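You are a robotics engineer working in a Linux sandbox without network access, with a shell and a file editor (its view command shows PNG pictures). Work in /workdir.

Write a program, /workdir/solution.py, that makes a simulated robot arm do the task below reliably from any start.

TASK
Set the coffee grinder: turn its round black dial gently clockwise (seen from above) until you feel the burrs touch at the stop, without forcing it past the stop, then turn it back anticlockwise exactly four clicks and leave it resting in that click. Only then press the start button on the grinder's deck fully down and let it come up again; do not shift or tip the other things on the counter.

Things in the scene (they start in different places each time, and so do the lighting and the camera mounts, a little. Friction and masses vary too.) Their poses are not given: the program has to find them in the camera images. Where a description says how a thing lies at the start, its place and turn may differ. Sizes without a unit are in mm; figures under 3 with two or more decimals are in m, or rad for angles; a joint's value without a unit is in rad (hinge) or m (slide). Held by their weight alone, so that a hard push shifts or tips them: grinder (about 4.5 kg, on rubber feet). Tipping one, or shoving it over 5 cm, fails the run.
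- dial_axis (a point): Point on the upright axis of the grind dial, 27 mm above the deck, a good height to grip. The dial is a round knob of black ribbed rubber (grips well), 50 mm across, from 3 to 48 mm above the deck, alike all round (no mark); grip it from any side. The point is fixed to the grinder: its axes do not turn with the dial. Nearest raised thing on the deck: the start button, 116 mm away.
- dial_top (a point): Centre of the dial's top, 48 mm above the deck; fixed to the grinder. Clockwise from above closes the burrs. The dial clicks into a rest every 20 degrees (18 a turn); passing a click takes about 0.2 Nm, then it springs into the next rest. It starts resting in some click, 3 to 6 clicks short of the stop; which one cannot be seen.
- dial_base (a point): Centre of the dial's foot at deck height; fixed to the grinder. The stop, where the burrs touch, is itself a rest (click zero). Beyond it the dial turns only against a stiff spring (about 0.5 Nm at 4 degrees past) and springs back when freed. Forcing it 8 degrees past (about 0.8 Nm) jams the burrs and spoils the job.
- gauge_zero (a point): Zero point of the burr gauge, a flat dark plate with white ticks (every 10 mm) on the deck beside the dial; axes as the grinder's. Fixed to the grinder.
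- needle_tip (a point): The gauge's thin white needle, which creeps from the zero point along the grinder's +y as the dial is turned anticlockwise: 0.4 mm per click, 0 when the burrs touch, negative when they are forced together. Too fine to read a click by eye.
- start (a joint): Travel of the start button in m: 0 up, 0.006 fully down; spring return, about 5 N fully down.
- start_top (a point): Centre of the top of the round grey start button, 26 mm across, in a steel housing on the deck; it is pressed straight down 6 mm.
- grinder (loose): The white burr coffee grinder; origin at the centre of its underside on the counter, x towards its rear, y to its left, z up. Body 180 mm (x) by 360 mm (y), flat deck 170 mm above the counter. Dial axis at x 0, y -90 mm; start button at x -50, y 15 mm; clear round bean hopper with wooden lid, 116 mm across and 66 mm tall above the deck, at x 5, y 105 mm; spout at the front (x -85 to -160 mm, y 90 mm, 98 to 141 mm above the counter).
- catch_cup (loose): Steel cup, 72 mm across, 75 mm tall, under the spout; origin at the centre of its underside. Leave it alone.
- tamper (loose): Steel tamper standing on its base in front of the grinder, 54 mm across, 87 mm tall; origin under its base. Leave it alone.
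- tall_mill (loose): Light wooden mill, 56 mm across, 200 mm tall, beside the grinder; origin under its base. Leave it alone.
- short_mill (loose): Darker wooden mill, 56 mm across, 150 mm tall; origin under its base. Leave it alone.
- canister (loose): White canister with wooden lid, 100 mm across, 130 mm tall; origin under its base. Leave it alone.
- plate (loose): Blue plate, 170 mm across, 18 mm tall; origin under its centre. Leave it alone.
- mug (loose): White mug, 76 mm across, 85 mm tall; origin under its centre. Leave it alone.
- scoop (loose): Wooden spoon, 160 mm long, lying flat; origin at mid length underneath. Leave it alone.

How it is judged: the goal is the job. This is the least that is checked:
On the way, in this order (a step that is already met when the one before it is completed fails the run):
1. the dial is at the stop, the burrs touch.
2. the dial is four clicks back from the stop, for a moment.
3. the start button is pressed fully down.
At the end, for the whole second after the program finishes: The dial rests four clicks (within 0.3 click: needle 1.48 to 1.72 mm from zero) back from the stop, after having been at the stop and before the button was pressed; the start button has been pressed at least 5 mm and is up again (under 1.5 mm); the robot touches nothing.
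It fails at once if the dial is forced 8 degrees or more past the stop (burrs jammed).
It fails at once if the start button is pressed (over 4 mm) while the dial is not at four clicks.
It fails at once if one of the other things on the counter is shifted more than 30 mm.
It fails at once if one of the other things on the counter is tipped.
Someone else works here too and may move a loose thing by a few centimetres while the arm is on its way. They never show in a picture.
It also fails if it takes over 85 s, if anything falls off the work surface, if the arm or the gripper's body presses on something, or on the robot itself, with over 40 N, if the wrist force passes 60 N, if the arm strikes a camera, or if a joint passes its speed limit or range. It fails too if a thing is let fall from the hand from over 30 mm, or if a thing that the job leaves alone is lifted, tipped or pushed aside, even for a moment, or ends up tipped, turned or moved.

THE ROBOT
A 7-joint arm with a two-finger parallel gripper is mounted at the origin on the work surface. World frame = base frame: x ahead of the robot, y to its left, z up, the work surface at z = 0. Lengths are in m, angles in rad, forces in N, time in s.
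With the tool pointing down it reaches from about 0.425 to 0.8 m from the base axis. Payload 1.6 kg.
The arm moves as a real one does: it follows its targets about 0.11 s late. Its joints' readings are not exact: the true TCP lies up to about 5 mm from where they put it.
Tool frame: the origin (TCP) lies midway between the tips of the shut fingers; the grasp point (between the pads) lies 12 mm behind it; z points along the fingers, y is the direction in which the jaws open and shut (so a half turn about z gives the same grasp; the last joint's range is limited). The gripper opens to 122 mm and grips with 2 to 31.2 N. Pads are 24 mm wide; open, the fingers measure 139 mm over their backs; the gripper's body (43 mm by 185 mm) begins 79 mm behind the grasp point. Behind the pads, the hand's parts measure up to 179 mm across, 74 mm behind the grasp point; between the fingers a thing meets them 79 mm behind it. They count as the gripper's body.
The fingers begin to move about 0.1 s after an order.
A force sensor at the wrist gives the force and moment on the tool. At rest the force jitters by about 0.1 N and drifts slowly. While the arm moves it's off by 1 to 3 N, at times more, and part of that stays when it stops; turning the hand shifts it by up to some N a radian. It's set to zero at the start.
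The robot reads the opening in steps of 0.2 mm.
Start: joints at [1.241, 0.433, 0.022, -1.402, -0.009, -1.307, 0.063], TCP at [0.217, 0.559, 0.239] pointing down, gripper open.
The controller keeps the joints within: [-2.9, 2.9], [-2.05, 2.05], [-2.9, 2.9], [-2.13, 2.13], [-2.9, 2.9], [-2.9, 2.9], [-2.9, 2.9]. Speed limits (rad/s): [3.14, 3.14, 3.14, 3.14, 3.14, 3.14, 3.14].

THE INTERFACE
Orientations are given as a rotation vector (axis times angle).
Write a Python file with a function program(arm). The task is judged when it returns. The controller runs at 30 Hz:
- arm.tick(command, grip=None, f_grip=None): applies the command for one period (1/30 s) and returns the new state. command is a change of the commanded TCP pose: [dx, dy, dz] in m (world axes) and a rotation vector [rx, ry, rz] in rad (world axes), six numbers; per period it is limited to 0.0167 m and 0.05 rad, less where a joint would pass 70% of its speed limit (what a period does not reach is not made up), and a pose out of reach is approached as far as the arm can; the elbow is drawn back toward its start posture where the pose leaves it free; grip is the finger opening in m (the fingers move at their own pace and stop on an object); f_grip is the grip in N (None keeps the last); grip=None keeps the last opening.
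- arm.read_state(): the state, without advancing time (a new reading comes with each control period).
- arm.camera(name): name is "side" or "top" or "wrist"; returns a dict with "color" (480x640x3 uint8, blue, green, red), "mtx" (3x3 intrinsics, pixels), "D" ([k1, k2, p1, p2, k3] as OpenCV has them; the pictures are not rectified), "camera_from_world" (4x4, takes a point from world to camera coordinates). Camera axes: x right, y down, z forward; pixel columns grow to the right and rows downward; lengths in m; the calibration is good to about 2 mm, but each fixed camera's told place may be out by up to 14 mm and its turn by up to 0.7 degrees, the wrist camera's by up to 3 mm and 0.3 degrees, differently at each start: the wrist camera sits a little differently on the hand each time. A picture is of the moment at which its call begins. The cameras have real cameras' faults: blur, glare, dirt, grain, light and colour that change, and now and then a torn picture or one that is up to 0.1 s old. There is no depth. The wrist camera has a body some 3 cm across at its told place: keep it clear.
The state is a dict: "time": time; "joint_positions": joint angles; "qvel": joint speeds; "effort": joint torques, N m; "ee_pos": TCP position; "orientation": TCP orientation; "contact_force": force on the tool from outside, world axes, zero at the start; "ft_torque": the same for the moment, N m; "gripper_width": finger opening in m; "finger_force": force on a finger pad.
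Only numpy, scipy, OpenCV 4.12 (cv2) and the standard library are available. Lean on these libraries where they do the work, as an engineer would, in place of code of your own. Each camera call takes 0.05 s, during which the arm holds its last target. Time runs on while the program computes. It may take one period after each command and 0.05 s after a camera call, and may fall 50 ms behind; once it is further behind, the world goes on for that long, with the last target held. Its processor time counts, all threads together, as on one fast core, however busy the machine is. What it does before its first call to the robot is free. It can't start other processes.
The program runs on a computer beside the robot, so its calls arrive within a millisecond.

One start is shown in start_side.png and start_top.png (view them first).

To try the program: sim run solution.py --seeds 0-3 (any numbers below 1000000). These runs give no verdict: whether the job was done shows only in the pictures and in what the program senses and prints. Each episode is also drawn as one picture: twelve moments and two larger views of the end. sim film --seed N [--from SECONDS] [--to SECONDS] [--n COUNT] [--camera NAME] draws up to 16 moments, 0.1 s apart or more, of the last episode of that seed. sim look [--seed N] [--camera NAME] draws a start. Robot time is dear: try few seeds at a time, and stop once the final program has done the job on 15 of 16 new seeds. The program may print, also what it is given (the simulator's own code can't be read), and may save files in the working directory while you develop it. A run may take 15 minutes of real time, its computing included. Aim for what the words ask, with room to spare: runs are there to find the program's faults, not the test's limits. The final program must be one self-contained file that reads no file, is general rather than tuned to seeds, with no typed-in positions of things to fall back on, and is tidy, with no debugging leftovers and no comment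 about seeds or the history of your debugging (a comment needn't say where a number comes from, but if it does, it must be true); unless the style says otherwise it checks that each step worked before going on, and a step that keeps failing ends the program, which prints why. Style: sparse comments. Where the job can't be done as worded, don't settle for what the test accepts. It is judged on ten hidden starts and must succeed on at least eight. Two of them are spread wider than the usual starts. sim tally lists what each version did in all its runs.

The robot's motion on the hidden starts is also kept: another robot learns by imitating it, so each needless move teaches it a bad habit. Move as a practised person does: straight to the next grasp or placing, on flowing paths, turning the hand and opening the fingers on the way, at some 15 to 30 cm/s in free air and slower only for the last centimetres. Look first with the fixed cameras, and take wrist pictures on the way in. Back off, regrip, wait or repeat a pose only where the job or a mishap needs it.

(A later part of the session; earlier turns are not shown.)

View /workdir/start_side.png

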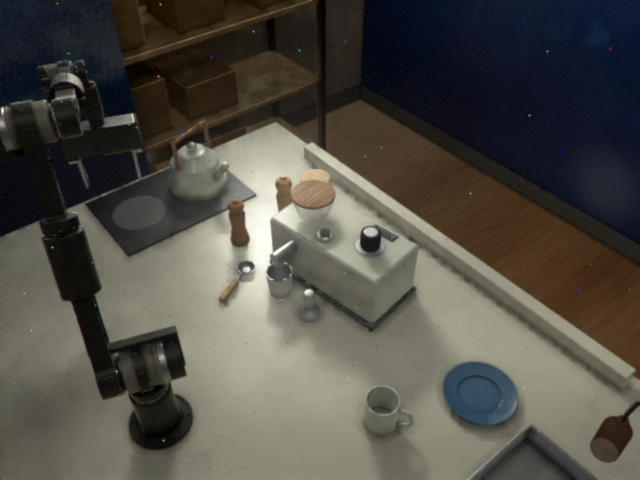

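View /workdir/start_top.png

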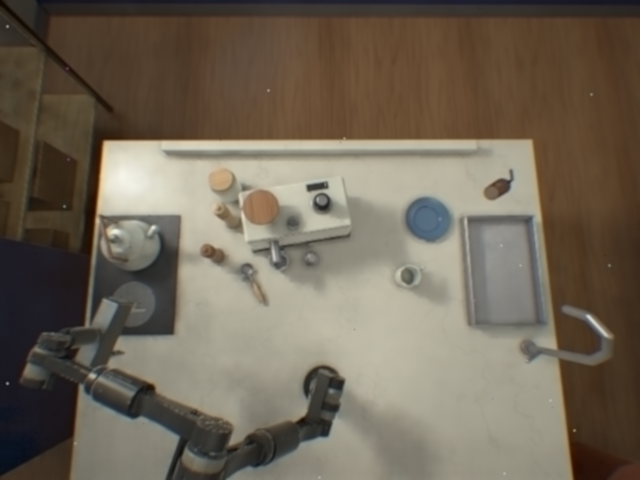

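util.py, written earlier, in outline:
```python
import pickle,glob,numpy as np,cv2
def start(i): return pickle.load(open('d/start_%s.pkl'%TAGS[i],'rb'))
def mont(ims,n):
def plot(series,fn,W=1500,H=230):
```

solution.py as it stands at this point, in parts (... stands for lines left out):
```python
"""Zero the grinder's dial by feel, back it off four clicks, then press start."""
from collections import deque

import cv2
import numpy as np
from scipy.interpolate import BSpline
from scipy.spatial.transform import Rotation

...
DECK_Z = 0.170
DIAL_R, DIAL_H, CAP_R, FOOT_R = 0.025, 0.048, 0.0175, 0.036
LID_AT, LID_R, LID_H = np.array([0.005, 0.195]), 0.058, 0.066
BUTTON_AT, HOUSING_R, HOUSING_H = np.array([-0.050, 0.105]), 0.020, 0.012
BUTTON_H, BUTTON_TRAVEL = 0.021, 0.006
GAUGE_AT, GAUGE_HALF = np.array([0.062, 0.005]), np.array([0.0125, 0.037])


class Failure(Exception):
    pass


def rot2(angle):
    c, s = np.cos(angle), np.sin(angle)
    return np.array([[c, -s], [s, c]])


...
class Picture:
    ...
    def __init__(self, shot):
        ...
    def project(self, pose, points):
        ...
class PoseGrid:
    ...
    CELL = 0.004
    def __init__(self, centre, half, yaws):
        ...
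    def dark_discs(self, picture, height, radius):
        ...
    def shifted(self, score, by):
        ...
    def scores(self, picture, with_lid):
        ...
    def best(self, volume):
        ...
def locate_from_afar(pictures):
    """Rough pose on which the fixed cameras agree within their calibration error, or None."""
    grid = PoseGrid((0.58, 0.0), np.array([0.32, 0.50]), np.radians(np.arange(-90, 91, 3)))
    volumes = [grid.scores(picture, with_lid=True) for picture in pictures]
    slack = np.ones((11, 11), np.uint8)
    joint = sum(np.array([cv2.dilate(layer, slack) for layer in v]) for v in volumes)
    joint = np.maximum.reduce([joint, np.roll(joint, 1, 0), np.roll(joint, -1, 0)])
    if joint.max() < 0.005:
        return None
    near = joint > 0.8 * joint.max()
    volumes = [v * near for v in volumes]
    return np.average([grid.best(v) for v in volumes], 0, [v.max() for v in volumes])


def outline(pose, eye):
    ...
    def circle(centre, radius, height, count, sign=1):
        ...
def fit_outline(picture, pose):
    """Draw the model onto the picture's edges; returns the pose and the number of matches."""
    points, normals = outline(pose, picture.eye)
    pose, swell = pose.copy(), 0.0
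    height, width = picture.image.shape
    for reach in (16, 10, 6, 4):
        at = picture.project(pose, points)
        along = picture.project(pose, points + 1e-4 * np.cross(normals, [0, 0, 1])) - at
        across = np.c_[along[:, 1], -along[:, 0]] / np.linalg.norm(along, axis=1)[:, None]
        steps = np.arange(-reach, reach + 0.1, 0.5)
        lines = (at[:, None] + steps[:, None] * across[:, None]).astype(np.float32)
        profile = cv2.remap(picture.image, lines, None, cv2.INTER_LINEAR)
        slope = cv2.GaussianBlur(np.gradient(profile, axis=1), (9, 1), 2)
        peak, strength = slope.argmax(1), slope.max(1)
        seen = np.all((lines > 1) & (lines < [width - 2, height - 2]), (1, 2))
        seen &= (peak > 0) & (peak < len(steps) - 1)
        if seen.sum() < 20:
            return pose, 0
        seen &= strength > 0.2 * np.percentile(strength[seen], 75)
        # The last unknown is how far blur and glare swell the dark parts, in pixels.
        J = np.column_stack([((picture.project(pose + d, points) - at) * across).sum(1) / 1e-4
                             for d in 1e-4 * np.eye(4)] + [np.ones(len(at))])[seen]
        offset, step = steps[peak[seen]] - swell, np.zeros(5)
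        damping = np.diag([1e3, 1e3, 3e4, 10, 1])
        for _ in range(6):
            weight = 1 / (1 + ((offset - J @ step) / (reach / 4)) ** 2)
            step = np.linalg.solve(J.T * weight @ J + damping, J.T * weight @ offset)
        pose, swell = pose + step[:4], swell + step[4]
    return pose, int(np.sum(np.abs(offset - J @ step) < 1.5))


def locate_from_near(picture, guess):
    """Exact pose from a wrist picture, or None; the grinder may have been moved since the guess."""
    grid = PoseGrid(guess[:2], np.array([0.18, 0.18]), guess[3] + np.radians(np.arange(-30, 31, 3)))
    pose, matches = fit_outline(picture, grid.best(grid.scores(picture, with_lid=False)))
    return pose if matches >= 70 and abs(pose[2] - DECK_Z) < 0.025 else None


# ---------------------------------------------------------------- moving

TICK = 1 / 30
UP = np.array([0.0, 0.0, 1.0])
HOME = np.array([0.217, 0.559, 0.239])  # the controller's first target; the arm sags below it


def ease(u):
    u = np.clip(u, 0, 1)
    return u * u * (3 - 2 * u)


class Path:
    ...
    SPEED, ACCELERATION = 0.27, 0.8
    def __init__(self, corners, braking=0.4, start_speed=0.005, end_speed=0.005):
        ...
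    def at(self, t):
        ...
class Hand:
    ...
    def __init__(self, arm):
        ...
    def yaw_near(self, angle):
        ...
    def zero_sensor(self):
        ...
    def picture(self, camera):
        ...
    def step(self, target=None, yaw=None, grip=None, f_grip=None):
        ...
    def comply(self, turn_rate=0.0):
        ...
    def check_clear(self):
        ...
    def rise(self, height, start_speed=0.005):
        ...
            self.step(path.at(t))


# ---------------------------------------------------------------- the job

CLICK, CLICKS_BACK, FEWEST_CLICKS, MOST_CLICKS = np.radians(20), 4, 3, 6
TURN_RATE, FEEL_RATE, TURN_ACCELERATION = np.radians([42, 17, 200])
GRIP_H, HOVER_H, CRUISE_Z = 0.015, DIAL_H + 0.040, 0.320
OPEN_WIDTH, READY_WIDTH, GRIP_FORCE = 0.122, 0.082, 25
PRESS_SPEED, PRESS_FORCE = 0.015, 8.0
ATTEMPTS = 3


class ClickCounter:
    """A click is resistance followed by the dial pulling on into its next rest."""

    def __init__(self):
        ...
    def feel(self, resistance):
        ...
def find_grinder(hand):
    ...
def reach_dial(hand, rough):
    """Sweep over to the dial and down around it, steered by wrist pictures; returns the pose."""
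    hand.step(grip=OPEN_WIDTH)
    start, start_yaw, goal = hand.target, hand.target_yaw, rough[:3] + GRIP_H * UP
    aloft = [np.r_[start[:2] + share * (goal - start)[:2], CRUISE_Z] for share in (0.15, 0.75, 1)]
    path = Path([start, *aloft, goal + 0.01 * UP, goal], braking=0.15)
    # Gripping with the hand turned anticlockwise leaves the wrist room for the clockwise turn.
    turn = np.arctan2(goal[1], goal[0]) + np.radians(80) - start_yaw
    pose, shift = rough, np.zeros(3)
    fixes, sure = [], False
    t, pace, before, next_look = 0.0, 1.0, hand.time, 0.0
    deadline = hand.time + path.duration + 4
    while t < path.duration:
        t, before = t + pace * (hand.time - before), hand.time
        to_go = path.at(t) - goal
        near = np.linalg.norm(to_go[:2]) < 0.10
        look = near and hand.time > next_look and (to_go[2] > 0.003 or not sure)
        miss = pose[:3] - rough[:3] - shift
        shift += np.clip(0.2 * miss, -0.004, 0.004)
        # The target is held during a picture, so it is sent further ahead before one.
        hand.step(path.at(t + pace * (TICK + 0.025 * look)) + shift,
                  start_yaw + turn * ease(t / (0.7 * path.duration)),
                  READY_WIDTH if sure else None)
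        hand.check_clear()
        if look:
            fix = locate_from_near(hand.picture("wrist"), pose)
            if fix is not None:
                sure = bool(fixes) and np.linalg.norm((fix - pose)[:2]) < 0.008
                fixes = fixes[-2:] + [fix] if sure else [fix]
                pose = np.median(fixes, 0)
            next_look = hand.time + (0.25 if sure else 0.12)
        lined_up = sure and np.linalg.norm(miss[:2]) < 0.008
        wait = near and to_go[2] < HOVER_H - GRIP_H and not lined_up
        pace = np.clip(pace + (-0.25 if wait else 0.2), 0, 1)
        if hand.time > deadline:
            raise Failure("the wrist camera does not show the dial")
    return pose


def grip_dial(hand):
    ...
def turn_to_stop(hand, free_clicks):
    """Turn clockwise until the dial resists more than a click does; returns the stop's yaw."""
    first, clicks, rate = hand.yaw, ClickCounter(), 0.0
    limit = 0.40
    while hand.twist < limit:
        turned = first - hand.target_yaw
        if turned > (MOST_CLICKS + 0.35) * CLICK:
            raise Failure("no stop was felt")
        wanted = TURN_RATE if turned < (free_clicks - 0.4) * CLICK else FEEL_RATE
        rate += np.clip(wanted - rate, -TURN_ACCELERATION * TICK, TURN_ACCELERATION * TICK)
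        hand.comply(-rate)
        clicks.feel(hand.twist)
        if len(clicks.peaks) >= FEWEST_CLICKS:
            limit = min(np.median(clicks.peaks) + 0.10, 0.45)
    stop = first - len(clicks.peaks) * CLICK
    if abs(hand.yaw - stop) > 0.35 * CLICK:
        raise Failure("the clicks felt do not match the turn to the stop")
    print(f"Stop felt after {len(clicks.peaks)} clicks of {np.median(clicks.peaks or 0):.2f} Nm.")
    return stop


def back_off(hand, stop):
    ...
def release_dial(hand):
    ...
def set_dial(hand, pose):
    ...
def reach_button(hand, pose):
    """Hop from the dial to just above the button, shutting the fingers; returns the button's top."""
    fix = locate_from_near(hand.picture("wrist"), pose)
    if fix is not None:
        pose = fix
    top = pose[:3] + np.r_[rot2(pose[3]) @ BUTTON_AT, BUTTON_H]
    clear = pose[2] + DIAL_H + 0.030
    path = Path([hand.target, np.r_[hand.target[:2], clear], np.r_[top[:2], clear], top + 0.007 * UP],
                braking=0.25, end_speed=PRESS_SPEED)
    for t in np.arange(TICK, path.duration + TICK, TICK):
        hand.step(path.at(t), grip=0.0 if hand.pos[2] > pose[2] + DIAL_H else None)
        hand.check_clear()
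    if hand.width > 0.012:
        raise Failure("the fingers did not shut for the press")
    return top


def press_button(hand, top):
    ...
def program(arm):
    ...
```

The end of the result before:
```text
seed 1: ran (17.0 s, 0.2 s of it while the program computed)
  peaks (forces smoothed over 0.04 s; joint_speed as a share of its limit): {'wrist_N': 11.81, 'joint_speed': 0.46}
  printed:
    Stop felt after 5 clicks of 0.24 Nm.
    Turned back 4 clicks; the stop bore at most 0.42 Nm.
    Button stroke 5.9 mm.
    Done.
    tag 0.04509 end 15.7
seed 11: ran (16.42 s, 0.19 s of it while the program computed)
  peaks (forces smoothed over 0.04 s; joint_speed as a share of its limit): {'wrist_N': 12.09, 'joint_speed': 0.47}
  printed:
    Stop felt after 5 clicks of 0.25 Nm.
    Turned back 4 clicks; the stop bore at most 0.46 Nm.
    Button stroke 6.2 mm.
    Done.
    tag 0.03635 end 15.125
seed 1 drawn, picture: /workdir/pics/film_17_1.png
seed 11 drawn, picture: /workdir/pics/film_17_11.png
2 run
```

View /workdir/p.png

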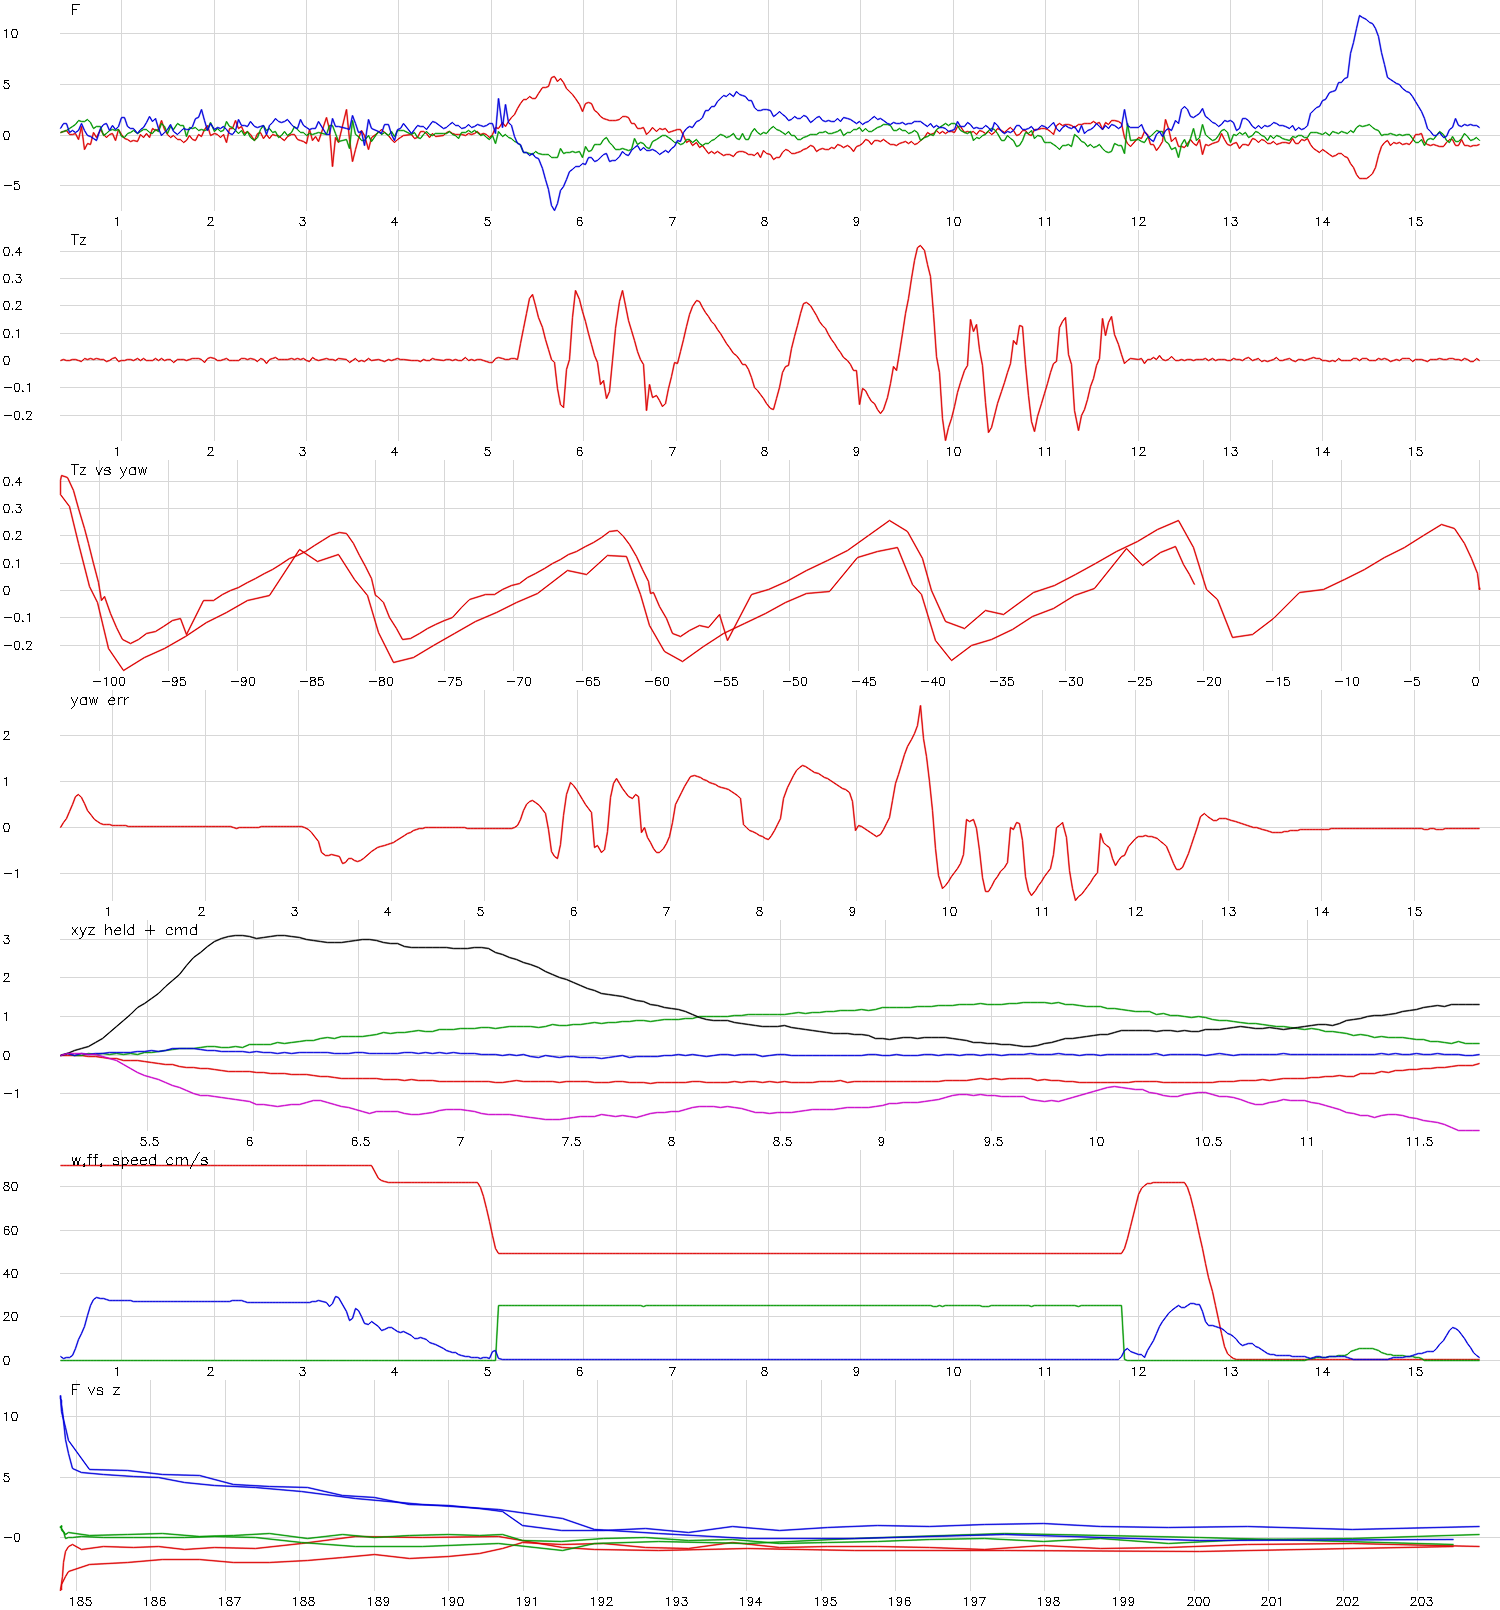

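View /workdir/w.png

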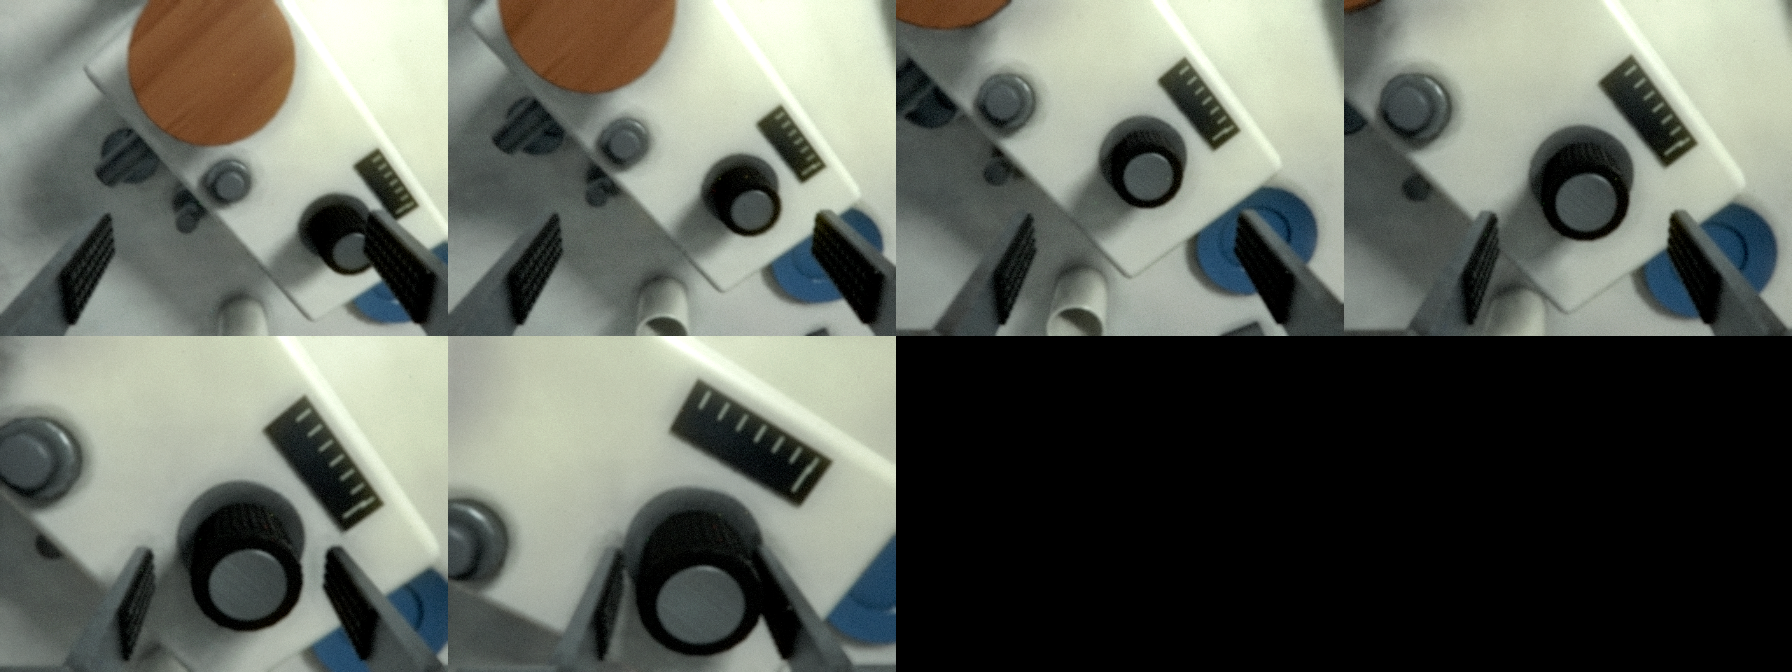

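```bash
cd /workdir; cat > ana.py <<'E'
from util import *
import sys,os
from solution import *
def needle(c,q,p):
    xs=np.arange(.048,.076,.0002);ys=np.arange(-.035,.045,.0001);X,Y=np.meshgrid(xs,ys,indexing='ij')
    def view(z): 
        m=q.project(p,np.c_[X.ravel(),Y.ravel(),0*X.ravel()+z]).reshape(*X.shape,2).astype(np.float32)
        return cv2.remap(c['color'].astype(np.float32).mean(2),m,None,cv2.INTER_CUBIC)
    def cen(pr,y0,w):
        k=np.abs(ys-y0)<w; a=pr[k]-(pr[k].max()+pr[k].min())/2; a[a<0]=0; return (a@ys[k])/(a.sum()+1e-9)
    v=view(.001); tk=v[(xs>.068)&(xs<.071)].mean(0)
    z0=np.mean([cen(tk,-.025+.01*k,.003)-.01*k for k in (1,2,3)])
    v2=view(.002)
    return 1e3*(cen(v2[(xs>.054)&(xs<.060)].mean(0),z0+.0018,.003)-z0),cv2.resize(cv2.normalize(v,None,0,255,cv2.NORM_MINMAX).astype(np.uint8),(400,140))
ims=[]
for tag in sys.argv[1:]:
    log,pics=pickle.load(open('d/run_%s.pkl'%tag,'rb'))
    g=lambda k:np.array([s[k] for c,s in log]);t=g('time')
    x=Rotation.from_rotvec(g('orientation')).apply([1,0,0]);yaw=np.degrees(np.unwrap(np.arctan2(x[:,1],x[:,0])))
    h=(g('gripper_width')<.056)&(g('gripper_width')>.04)&(g('finger_force')>1)
    p=locate_from_afar([Picture(c) for n,c,s in pics[:2]])
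    print(tag,'rough',p,'holdF',np.abs(g('contact_force')[h]).max(0).round(1),'turn %.1f back %.1f'%(yaw[h][0]-yaw[h].min(),yaw[h][-1]-yaw[h].min()),'qmax',np.abs(g('joint_positions')).max(0).round(2))
    for n,c,s in pics[2:]:
        if n!='wrist': continue
        q=Picture(c);f=locate_from_near(q,p)
        if f is not None:p=f
        f2,m=fit_outline(q,p); nd,v=needle(c,q,f2)
        print('    %.2f z%.3f'%(s['time'],s['ee_pos'][2]),f,m,'needle %.2f'%nd)
    ims.append(cv2.resize(cv2.convertScaleAbs(c['color'],alpha=max(1,130/c['color'].mean())),None,fx=.7,fy=.7))
cv2.imwrite('w.png',mont(ims,4))
E
sim run dev.py --seeds 5,8,9,12,13,14 | tee o.txt | grep -v drawn; python3 ana.py 0.04509 0.03635 $(awk '/ tag /{print $2}' o.txt)
```

View /workdir/w.png

View /workdir/pics/film_17_11.png

```text
seed 5: ran (16.81 s, 0.17 s of it while the program computed)
  peaks (forces smoothed over 0.04 s; joint_speed as a share of its limit): {'wrist_N': 11.29, 'joint_speed': 0.46}
  printed:
    Stop felt after 5 clicks of 0.23 Nm.
    Turned back 4 clicks; the stop bore at most 0.38 Nm.
    Button stroke 6.0 mm.
    Done.
    tag 0.02147 end 15.5083
seed 8: ran (15.16 s, 0.19 s of it while the program computed)
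  peaks (forces smoothed over 0.04 s; joint_speed as a share of its limit): {'wrist_N': 12.61, 'joint_speed': 0.47}
  printed:
    Stop felt after 4 clicks of 0.23 Nm.
    Turned back 4 clicks; the stop bore at most 0.42 Nm.
    Button stroke 6.2 mm.
    Done.
    tag -0.01553 end 13.8583
seed 9: ran (14.72 s, 0.18 s of it while the program computed)
  peaks (forces smoothed over 0.04 s; joint_speed as a share of its limit): {'wrist_N': 11.78, 'joint_speed': 0.47}
  printed:
    Stop felt after 3 clicks of 0.27 Nm.
    Turned back 4 clicks; the stop bore at most 0.43 Nm.
    Button stroke 6.2 mm.
    Done.
    tag 0.03605 end 13.4167
seed 12: ran (14.15 s, 0.15 s of it while the program computed)
  peaks (forces smoothed over 0.04 s; joint_speed as a share of its limit): {'wrist_N': 11.11, 'joint_speed': 0.45}
  printed:
    Stop felt after 3 clicks of 0.25 Nm.
    Turned back 4 clicks; the stop bore at most 0.46 Nm.
    Button stroke 6.2 mm.
    Done.
    tag 0.01732 end 12.85
seed 13: ran (16.82 s, 0.16 s of it while the program computed)
  peaks (forces smoothed over 0.04 s; joint_speed as a share of its limit): {'wrist_N': 11.58, 'joint_speed': 0.47}
  printed:
    Stop felt after 5 clicks of 0.24 Nm.
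    Turned back 4 clicks; the stop bore at most 0.36 Nm.
    Button stroke 6.1 mm.
    Done.
    tag 0.03620 end 15.525
seed 14: ran (17.85 s, 0.15 s of it while the program computed)
  peaks (forces smoothed over 0.04 s; joint_speed as a share of its limit): {'wrist_N': 12.74, 'joint_speed': 0.46}
  printed:
    Stop felt after 6 clicks of 0.25 Nm.
    Turned back 4 clicks; the stop bore at most 0.43 Nm.
    Button stroke 6.1 mm.
    Done.
    tag 0.00778 end 16.55
6 run
0.04509 rough [ 0.548  -0.1537  0.17    0.3066] holdF [5.8 2.2 7.4] turn 102.9 back 82.2 qmax [1.24 0.48 0.34 1.8  0.13 1.44 1.45]
    3.13 z0.322 [ 0.5531 -0.1641  0.1685  0.239 ] 106 needle 1.70
    3.35 z0.319 [ 0.5531 -0.1644  0.1681  0.2356] 121 needle 1.74
    3.70 z0.286 [ 0.5532 -0.164   0.1689  0.238 ] 109 needle 1.65
    4.05 z0.234 [ 0.5533 -0.1636  0.17    0.2422] 105 needle 1.58
    4.40 z0.199 [ 0.5534 -0.1638  0.1701  0.2475] 92 needle 1.56
    11.92 z0.181 [ 0.5536 -0.1631  0.1694  0.2488] 89 needle 1.18
0.03635 rough [ 0.4754 -0.0403  0.17   -0.3142] holdF [1.8 2.3 5.2] turn 103.0 back 82.0 qmax [1.24 0.44 0.37 1.85 0.1  1.41 1.44]
    2.62 z0.322 [ 0.472  -0.0543  0.1666 -0.3382] 118 needle 1.10
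    2.84 z0.319 [ 0.4724 -0.0546  0.1664 -0.3332] 131 needle 1.92
    3.19 z0.288 [ 0.4722 -0.0535  0.1681 -0.3444] 119 needle 1.75
    3.54 z0.237 [ 0.472  -0.0534  0.1681 -0.3351] 113 needle 1.66
    3.89 z0.200 [ 0.4719 -0.0533  0.1685 -0.333 ] 107 needle 0.80
    11.44 z0.181 [ 0.4712 -0.0529  0.1684 -0.3382] 117 needle 1.10
0.02147 rough [ 0.6283 -0.0918  0.17    0.2114] holdF [6.9 1.8 5. ] turn 103.1 back 82.3 qmax [1.24 0.59 0.23 1.6  0.11 1.5  1.41]
    3.04 z0.323 [ 0.6329 -0.0951  0.1669  0.2021] 106 needle 1.82
    3.26 z0.320 [ 0.6333 -0.0964  0.1645  0.1979] 115 needle 1.81
    3.61 z0.284 [ 0.6335 -0.0955  0.1659  0.2035] 113 needle 1.75
    3.96 z0.232 [ 0.6335 -0.0951  0.1671  0.2037] 101 needle 1.62
    4.31 z0.196 [ 0.6336 -0.0947  0.1679  0.2033] 102 needle 1.62
    11.79 z0.181 [ 0.6338 -0.0952  0.1675  0.202 ] 86 needle 1.25
-0.01553 rough [ 0.5082  0.0765  0.17   -0.2094] holdF [5.2 2.9 3.8] turn 83.5 back 82.6 qmax [1.24 0.44 0.24 1.73 0.09 1.42 1.37]
    2.33 z0.323 [ 0.5086  0.0855  0.167  -0.1992] 113 needle 2.54
    2.54 z0.321 [ 0.5083  0.0873  0.1688 -0.2238] 119 needle 1.23
    2.89 z0.288 [ 0.5083  0.088   0.1698 -0.2264] 109 needle 1.30
    3.24 z0.238 [ 0.5082  0.0881  0.1701 -0.2233] 105 needle 1.26
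    3.59 z0.201 [ 0.5082  0.088   0.1702 -0.2187] 84 needle 0.47
    9.94 z0.184 None 78 needle 4.12
0.03605 rough [ 0.5707 -0.156   0.17   -0.2912] holdF [3.  2.4 6. ] turn 62.6 back 81.8 qmax [1.24 0.49 0.32 1.64 0.13 1.45 1.67]
    3.15 z0.323 [ 0.5619 -0.165   0.1683 -0.3637] 106 needle 3.50
    3.37 z0.320 [ 0.5622 -0.1651  0.1686 -0.3214] 126 needle 1.01
    3.72 z0.287 [ 0.5623 -0.1648  0.1696 -0.3223] 119 needle 0.93
    4.07 z0.235 [ 0.5623 -0.1649  0.1697 -0.3163] 119 needle 0.87
    4.42 z0.200 [ 0.5622 -0.1649  0.1699 -0.316 ] 114 needle 3.35
    9.50 z0.182 [ 0.5626 -0.1646  0.1699 -0.3112] 93 needle 0.12
0.01732 rough [ 0.6222  0.1329  0.17   -0.2035] holdF [2.7 1.3 7.8] turn 62.8 back 81.9 qmax [1.24 0.57 0.16 1.4  0.09 1.5  1.64]
    2.35 z0.324 [ 0.6217  0.1224  0.1681 -0.1492] 83 needle 0.07
    2.57 z0.323 [ 0.6215  0.1231  0.169  -0.2306] 116 needle 1.02
    2.92 z0.292 [ 0.6217  0.1234  0.1692 -0.2343] 102 needle 0.76
    3.27 z0.239 [ 0.6219  0.1243  0.1712 -0.0754] 77 needle 0.89
    3.62 z0.201 [ 0.622   0.1246  0.1718 -0.1611] 78 needle -0.05
    8.73 z0.184 None 69 needle 1.02
0.03620 rough [ 0.6262  0.0057  0.17   -0.1419] holdF [6.  1.6 5.8] turn 103.2 back 82.5 qmax [1.24 0.55 0.19 1.49 0.11 1.49 1.39]
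    2.73 z0.324 [ 0.6216  0.0019  0.1696 -0.175 ] 97 needle -0.84
    2.94 z0.322 [ 0.622   0.0025  0.1707 -0.1824] 115 needle 1.91
    3.29 z0.290 [ 0.6223  0.002   0.1705 -0.1773] 118 needle 1.70
    3.64 z0.237 [ 0.6222  0.0019  0.1706 -0.1737] 113 needle 1.58
    3.99 z0.201 [ 0.6222  0.0018  0.1707 -0.1732] 109 needle 1.62
    11.54 z0.185 None 110 needle 1.08
0.00778 rough [ 0.5369 -0.1124  0.17    0.3373] holdF [1.5 1.7 7.4] turn 122.3 back 81.2 qmax [1.24 0.44 0.33 1.87 0.13 1.43 1.46]
    2.92 z0.322 None 133 needle 3.54
    3.13 z0.320 [ 0.5337 -0.1267  0.1666  0.2887] 137 needle 2.13
    3.35 z0.304 [ 0.5337 -0.1261  0.1676  0.2865] 122 needle 2.11
    3.70 z0.254 [ 0.5339 -0.1256  0.1693  0.2964] 115 needle 2.13
    4.05 z0.210 [ 0.534  -0.1256  0.1697  0.2966] 107 needle 2.02
    12.80 z0.182 None 108 needle 1.35
```

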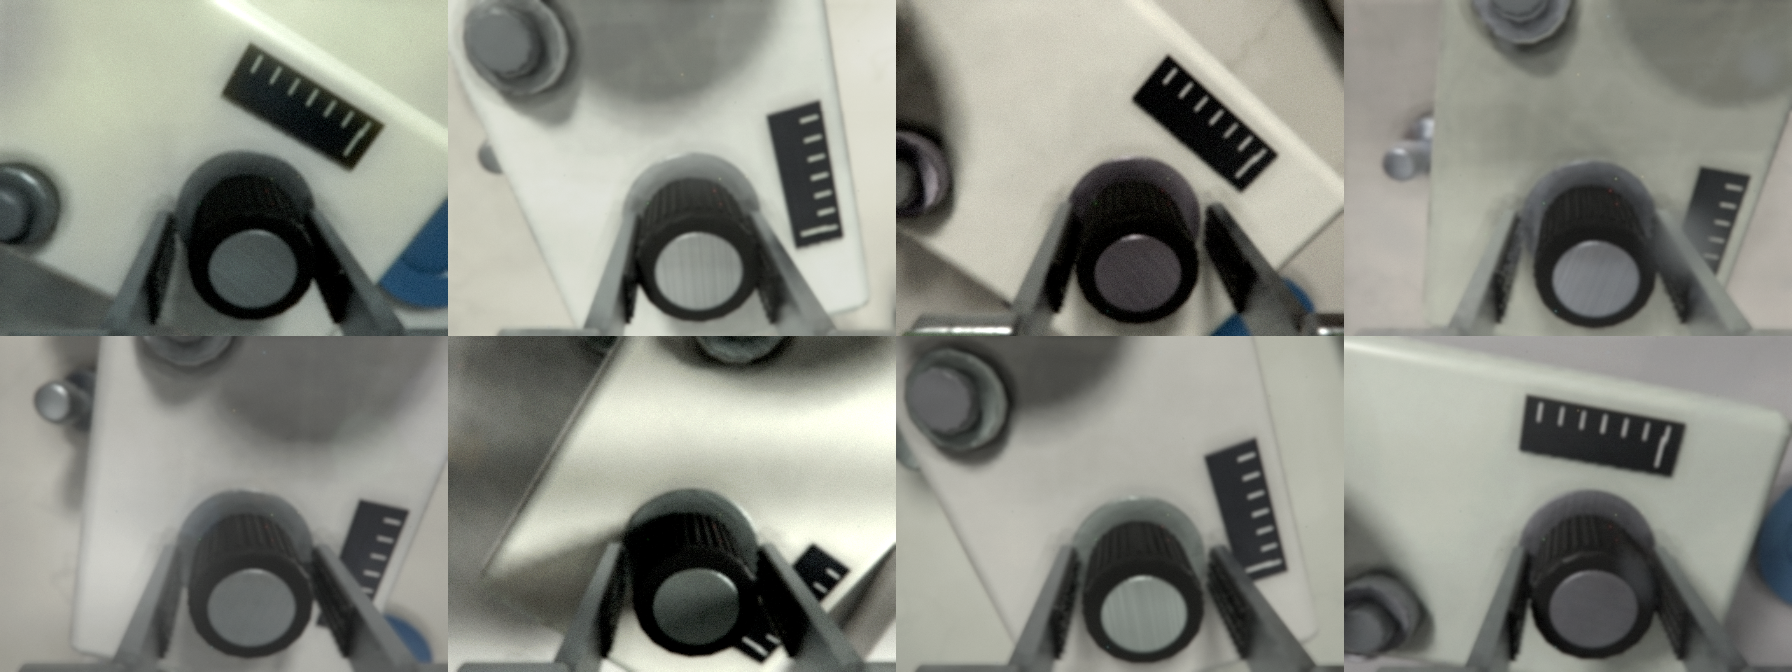

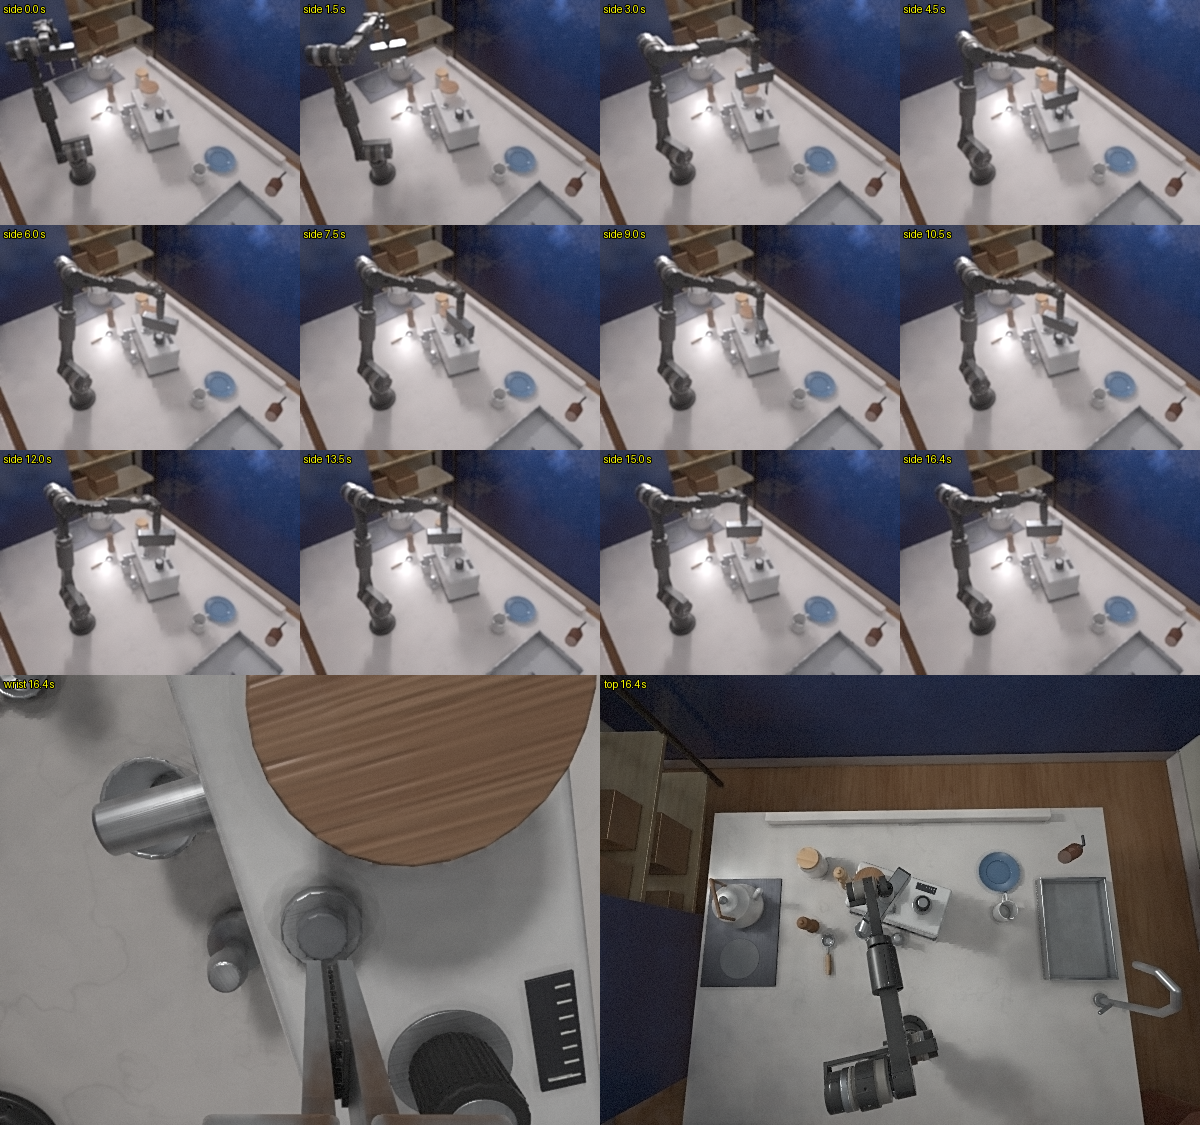

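```bash
cd /workdir; python3 - <<'E'
s=open('solution.py').read()
def rep(a,b):
    global s
    assert s.count(a)==1,a
    s=s.replace(a,b)
i=s.index('def locate_from_near');j=s.index('# ---------------------------------------------------------------- moving')
s=s[:i]+'''def locate_from_near(picture, guess):
    """Fix from a wrist picture, or None; the grinder may have been moved since the guess."""
    grid = PoseGrid(guess[:2], np.array([0.18, 0.18]), guess[3] + np.radians(np.arange(-30, 31, 3)))
    found = grid.best(grid.scores(picture, with_lid=False))
    fix = clearest(fit_outline(picture, start) for start in (guess, found))
    turned = [fit_outline(picture, fix.pose + [0, 0, 0, turn]) for turn in (-0.1, 0.1)]
    fix = clearest([fix, *turned])
    return fix if fix.matches >= 70 and abs(fix.pose[2] - DECK_Z) < 0.025 else None


def clearest(fixes):
    return max(fixes, key=lambda fix: fix.matches)


'''+s[j:]
rep('import deque','import deque, namedtuple')
rep('''

class Failure(''','''
Fix = namedtuple("Fix", "pose matches")


class Failure(''')
rep("edges; returns the pose and the number of matches.","edges, counting the points that match.")
rep('return pose, 0','return Fix(pose, 0)')
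rep('return pose, int(np.sum(np.abs(offset - J @ step) < 1.5))','return Fix(pose, int(np.sum(np.abs(offset - J @ step) < 1.5)))')
rep('joint.max() < 0.005','joint.max() < 0.015')
rep('''    grid = PoseGrid((0.58, 0.0), np.array([0.32, 0.50]),''','''    grid = PoseGrid(WORKSPACE_CENTRE, WORKSPACE_HALF,''')
rep('''
Fix = ''','''WORKSPACE_CENTRE, WORKSPACE_HALF = np.array([0.58, 0.0]), np.array([0.32, 0.50])

Fix = ''')
rep('''(fix - pose)[:2]) < 0.008
                fixes = fixes[-2:] + [fix] if sure else [fix]
                pose = np.median(fixes, 0)
''','''(fix.pose - pose)[:2]) < 0.008
                fixes = fixes + [fix] if sure else [fix]
                place = np.median([recent.pose[:3] for recent in fixes[-3:]], 0)
                pose = np.r_[place, clearest(fixes).pose[3]]
''')
rep('''    if fix is not None:
        pose = fix
''','''    if fix is not None and np.linalg.norm((fix.pose - pose)[:2]) > 0.004:
        pose = fix.pose
''')
rep('''    aloft = [np.r_[start[:2] + share * (goal - start)[:2], CRUISE_Z] for share in (0.15, 0.75, 1)]
''','''    via = [(start + share * (goal - start))[:2] for share in (0.12, 0.5, 0.78)]
    via = [xy * max(1, NEAREST_SWEEP / np.linalg.norm(xy)) for xy in via]
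    aloft = [np.r_[xy, CRUISE_Z] for xy in via + [goal[:2]]]
''')
rep('GRIP_H, HOVER_H, CRUISE_Z = 0.015, DIAL_H + 0.040, 0.320','GRIP_H, HOVER_H, CRUISE_Z, NEAREST_SWEEP = 0.015, DIAL_H + 0.040, 0.320, 0.44')
rep('''show the dial")
    return pose''','''show the dial")
    if np.linalg.norm((hand.pos - hand.target)[:2]) > 0.008:
        hand.target = hand.pos
        raise Failure("the hand did not get to the dial")
    return pose''')
rep('limit = 0.40','limit = MOST_TWIST')
rep('+ 0.10, 0.45)','+ STOP_MARGIN, MOST_TWIST)')
rep('ATTEMPTS = 3','ATTEMPTS = 3')
rep('GRIP_H, HOVER_H, CRUISE_Z,','STOP_MARGIN, MOST_TWIST = 0.10, 0.45\nGRIP_H, HOVER_H, CRUISE_Z,')
open('solution.py','w').write(s)
E
sed -i 's/f=locate_from_near(q,p)/import time;t0=time.process_time();f=locate_from_near(q,p);dt=time.process_time()-t0/; s/if f is not None:p=f/if f is not None:p=f.pose/; s/,f,m,/,f,"%.0fms"%(dt*1e3),/' ana.py
python3 ana.py 0.04509 0.03635 $(awk '/ tag /{print $2}' o.txt)
```

```text
0.04509 rough [ 0.548  -0.1537  0.17    0.3066] holdF [5.8 2.2 7.4] turn 102.9 back 82.2 qmax [1.24 0.48 0.34 1.8  0.13 1.44 1.45]
    3.13 z0.322 Fix(pose=array([ 0.5531, -0.164 ,  0.1685,  0.2388]), matches=110) 20ms needle 1.69
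    3.35 z0.319 Fix(pose=array([ 0.5531, -0.1644,  0.1682,  0.2354]), matches=122) 59ms needle 1.73
    3.70 z0.286 Fix(pose=array([ 0.5532, -0.164 ,  0.1689,  0.2382]), matches=107) 59ms needle 1.66
    4.05 z0.234 Fix(pose=array([ 0.5532, -0.1636,  0.17  ,  0.2419]), matches=105) 59ms needle 1.58
    4.40 z0.199 Fix(pose=array([ 0.5534, -0.1638,  0.1701,  0.2465]), matches=96) 51ms needle 1.56
    11.92 z0.181 Fix(pose=array([ 0.5536, -0.1631,  0.1694,  0.2497]), matches=90) 59ms needle 1.18
0.03635 rough [ 0.4754 -0.0403  0.17   -0.3142] holdF [1.8 2.3 5.2] turn 103.0 back 82.0 qmax [1.24 0.44 0.37 1.85 0.1  1.41 1.44]
    2.62 z0.322 Fix(pose=array([ 0.4719, -0.0542,  0.1668, -0.3381]), matches=119) 20ms needle 1.05
    2.84 z0.319 Fix(pose=array([ 0.4724, -0.0545,  0.1665, -0.3329]), matches=130) 60ms needle 1.92
    3.19 z0.288 Fix(pose=array([ 0.4721, -0.0535,  0.168 , -0.3442]), matches=119) 58ms needle 1.74
    3.54 z0.237 Fix(pose=array([ 0.472 , -0.0534,  0.1681, -0.3348]), matches=114) 60ms needle 1.66
    3.89 z0.200 Fix(pose=array([ 0.4719, -0.0533,  0.1685, -0.3331]), matches=107) 58ms needle 0.81
    11.44 z0.181 Fix(pose=array([ 0.4712, -0.0529,  0.1684, -0.3383]), matches=118) 59ms needle 1.10
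0.02147 rough [ 0.6283 -0.0918  0.17    0.2114] holdF [6.9 1.8 5. ] turn 103.1 back 82.3 qmax [1.24 0.59 0.23 1.6  0.11 1.5  1.41]
    3.04 z0.323 Fix(pose=array([ 0.6329, -0.0951,  0.1669,  0.2021]), matches=105) 20ms needle 1.82
    3.26 z0.320 Fix(pose=array([ 0.6333, -0.0965,  0.1643,  0.2003]), matches=112) 60ms needle 1.81
    3.61 z0.284 Fix(pose=array([ 0.6335, -0.0955,  0.166 ,  0.2027]), matches=114) 59ms needle 1.74
    3.96 z0.232 Fix(pose=array([ 0.6335, -0.0951,  0.1671,  0.2039]), matches=101) 51ms needle 1.62
    4.31 z0.196 Fix(pose=array([ 0.6336, -0.0948,  0.1679,  0.2034]), matches=102) 59ms needle 1.63
    11.79 z0.181 Fix(pose=array([ 0.6338, -0.0953,  0.1673,  0.202 ]), matches=87) 59ms needle 1.24
-0.01553 rough [ 0.5082  0.0765  0.17   -0.2094] holdF [5.2 2.9 3.8] turn 83.5 back 82.6 qmax [1.24 0.44 0.24 1.73 0.09 1.42 1.37]
    2.33 z0.323 Fix(pose=array([ 0.5076,  0.088 ,  0.1701, -0.2189]), matches=113) 19ms needle 2.54
    2.54 z0.321 Fix(pose=array([ 0.5083,  0.0874,  0.1689, -0.224 ]), matches=122) 59ms needle 1.23
    2.89 z0.288 Fix(pose=array([ 0.5083,  0.088 ,  0.1698, -0.2266]), matches=110) 58ms needle 1.29
    3.24 z0.238 Fix(pose=array([ 0.5082,  0.0881,  0.1702, -0.2238]), matches=107) 59ms needle 1.25
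    3.59 z0.201 Fix(pose=array([ 0.5081,  0.0881,  0.1703, -0.2199]), matches=86) 51ms needle 0.47
    9.94 z0.184 Fix(pose=array([ 0.5084,  0.0881,  0.1704, -0.2169]), matches=78) 59ms needle 4.05
0.03605 rough [ 0.5707 -0.156   0.17   -0.2912] holdF [3.  2.4 6. ] turn 62.6 back 81.8 qmax [1.24 0.49 0.32 1.64 0.13 1.45 1.67]
    3.15 z0.323 Fix(pose=array([ 0.5621, -0.165 ,  0.1684, -0.3191]), matches=106) 20ms needle 3.50
    3.37 z0.320 Fix(pose=array([ 0.5622, -0.165 ,  0.1686, -0.3212]), matches=126) 58ms needle 1.00
    3.72 z0.287 Fix(pose=array([ 0.5624, -0.1648,  0.1695, -0.3207]), matches=121) 58ms needle 0.93
    4.07 z0.235 Fix(pose=array([ 0.5623, -0.1649,  0.1697, -0.3167]), matches=120) 51ms needle 0.86
    4.42 z0.200 Fix(pose=array([ 0.5622, -0.1649,  0.1699, -0.3157]), matches=114) 59ms needle 3.35
    9.50 z0.182 Fix(pose=array([ 0.5626, -0.1646,  0.1699, -0.3109]), matches=93) 59ms needle 0.12
0.01732 rough [ 0.6222  0.1329  0.17   -0.2035] holdF [2.7 1.3 7.8] turn 62.8 back 81.9 qmax [1.24 0.57 0.16 1.4  0.09 1.5  1.64]
    2.35 z0.324 Fix(pose=array([ 0.6219,  0.1222,  0.1678, -0.2323]), matches=91) 19ms needle 0.09
    2.57 z0.323 Fix(pose=array([ 0.6215,  0.1232,  0.1689, -0.2309]), matches=116) 58ms needle 1.02
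    2.92 z0.292 Fix(pose=array([ 0.6216,  0.1233,  0.1691, -0.2304]), matches=105) 58ms needle 0.77
    3.27 z0.239 Fix(pose=array([ 0.6219,  0.1239,  0.1706, -0.2349]), matches=87) 57ms needle 0.69
    3.62 z0.201 Fix(pose=array([ 0.622 ,  0.1242,  0.1712, -0.2333]), matches=77) 60ms needle -0.00
    8.73 z0.184 Fix(pose=array([ 0.6221,  0.1241,  0.1707, -0.2374]), matches=70) 60ms needle 1.01
0.03620 rough [ 0.6262  0.0057  0.17   -0.1419] holdF [6.  1.6 5.8] turn 103.2 back 82.5 qmax [1.24 0.55 0.19 1.49 0.11 1.49 1.39]
    2.73 z0.324 Fix(pose=array([ 0.6216,  0.0021,  0.1698, -0.1802]), matches=96) 20ms needle -0.84
    2.94 z0.322 Fix(pose=array([ 0.6219,  0.0025,  0.1709, -0.1826]), matches=115) 52ms needle 1.90
    3.29 z0.290 Fix(pose=array([ 0.6223,  0.002 ,  0.1705, -0.1774]), matches=119) 59ms needle 1.70
    3.64 z0.237 Fix(pose=array([ 0.6222,  0.0018,  0.1705, -0.1734]), matches=116) 59ms needle 1.58
    3.99 z0.201 Fix(pose=array([ 0.6222,  0.0018,  0.1706, -0.1732]), matches=109) 60ms needle 1.62
    11.54 z0.185 Fix(pose=array([ 0.6219,  0.0016,  0.1709, -0.1719]), matches=109) 60ms needle 1.08
0.00778 rough [ 0.5369 -0.1124  0.17    0.3373] holdF [1.5 1.7 7.4] turn 122.3 back 81.2 qmax [1.24 0.44 0.33 1.87 0.13 1.43 1.46]
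    2.92 z0.322 Fix(pose=array([ 0.5338, -0.1278,  0.1655,  0.292 ]), matches=133) 20ms needle 3.54
    3.13 z0.320 Fix(pose=array([ 0.5337, -0.1267,  0.1666,  0.2887]), matches=136) 60ms needle 2.13
    3.35 z0.304 Fix(pose=array([ 0.5337, -0.1261,  0.1677,  0.2859]), matches=123) 59ms needle 2.11
    3.70 z0.254 Fix(pose=array([ 0.5339, -0.1256,  0.1693,  0.2961]), matches=116) 52ms needle 2.13
    4.05 z0.210 Fix(pose=array([ 0.5341, -0.1256,  0.1697,  0.2967]), matches=108) 60ms needle 2.02
    12.80 z0.182 Fix(pose=array([ 0.5333, -0.125 ,  0.1699,  0.2929]), matches=108) 51ms needle 1.36
```

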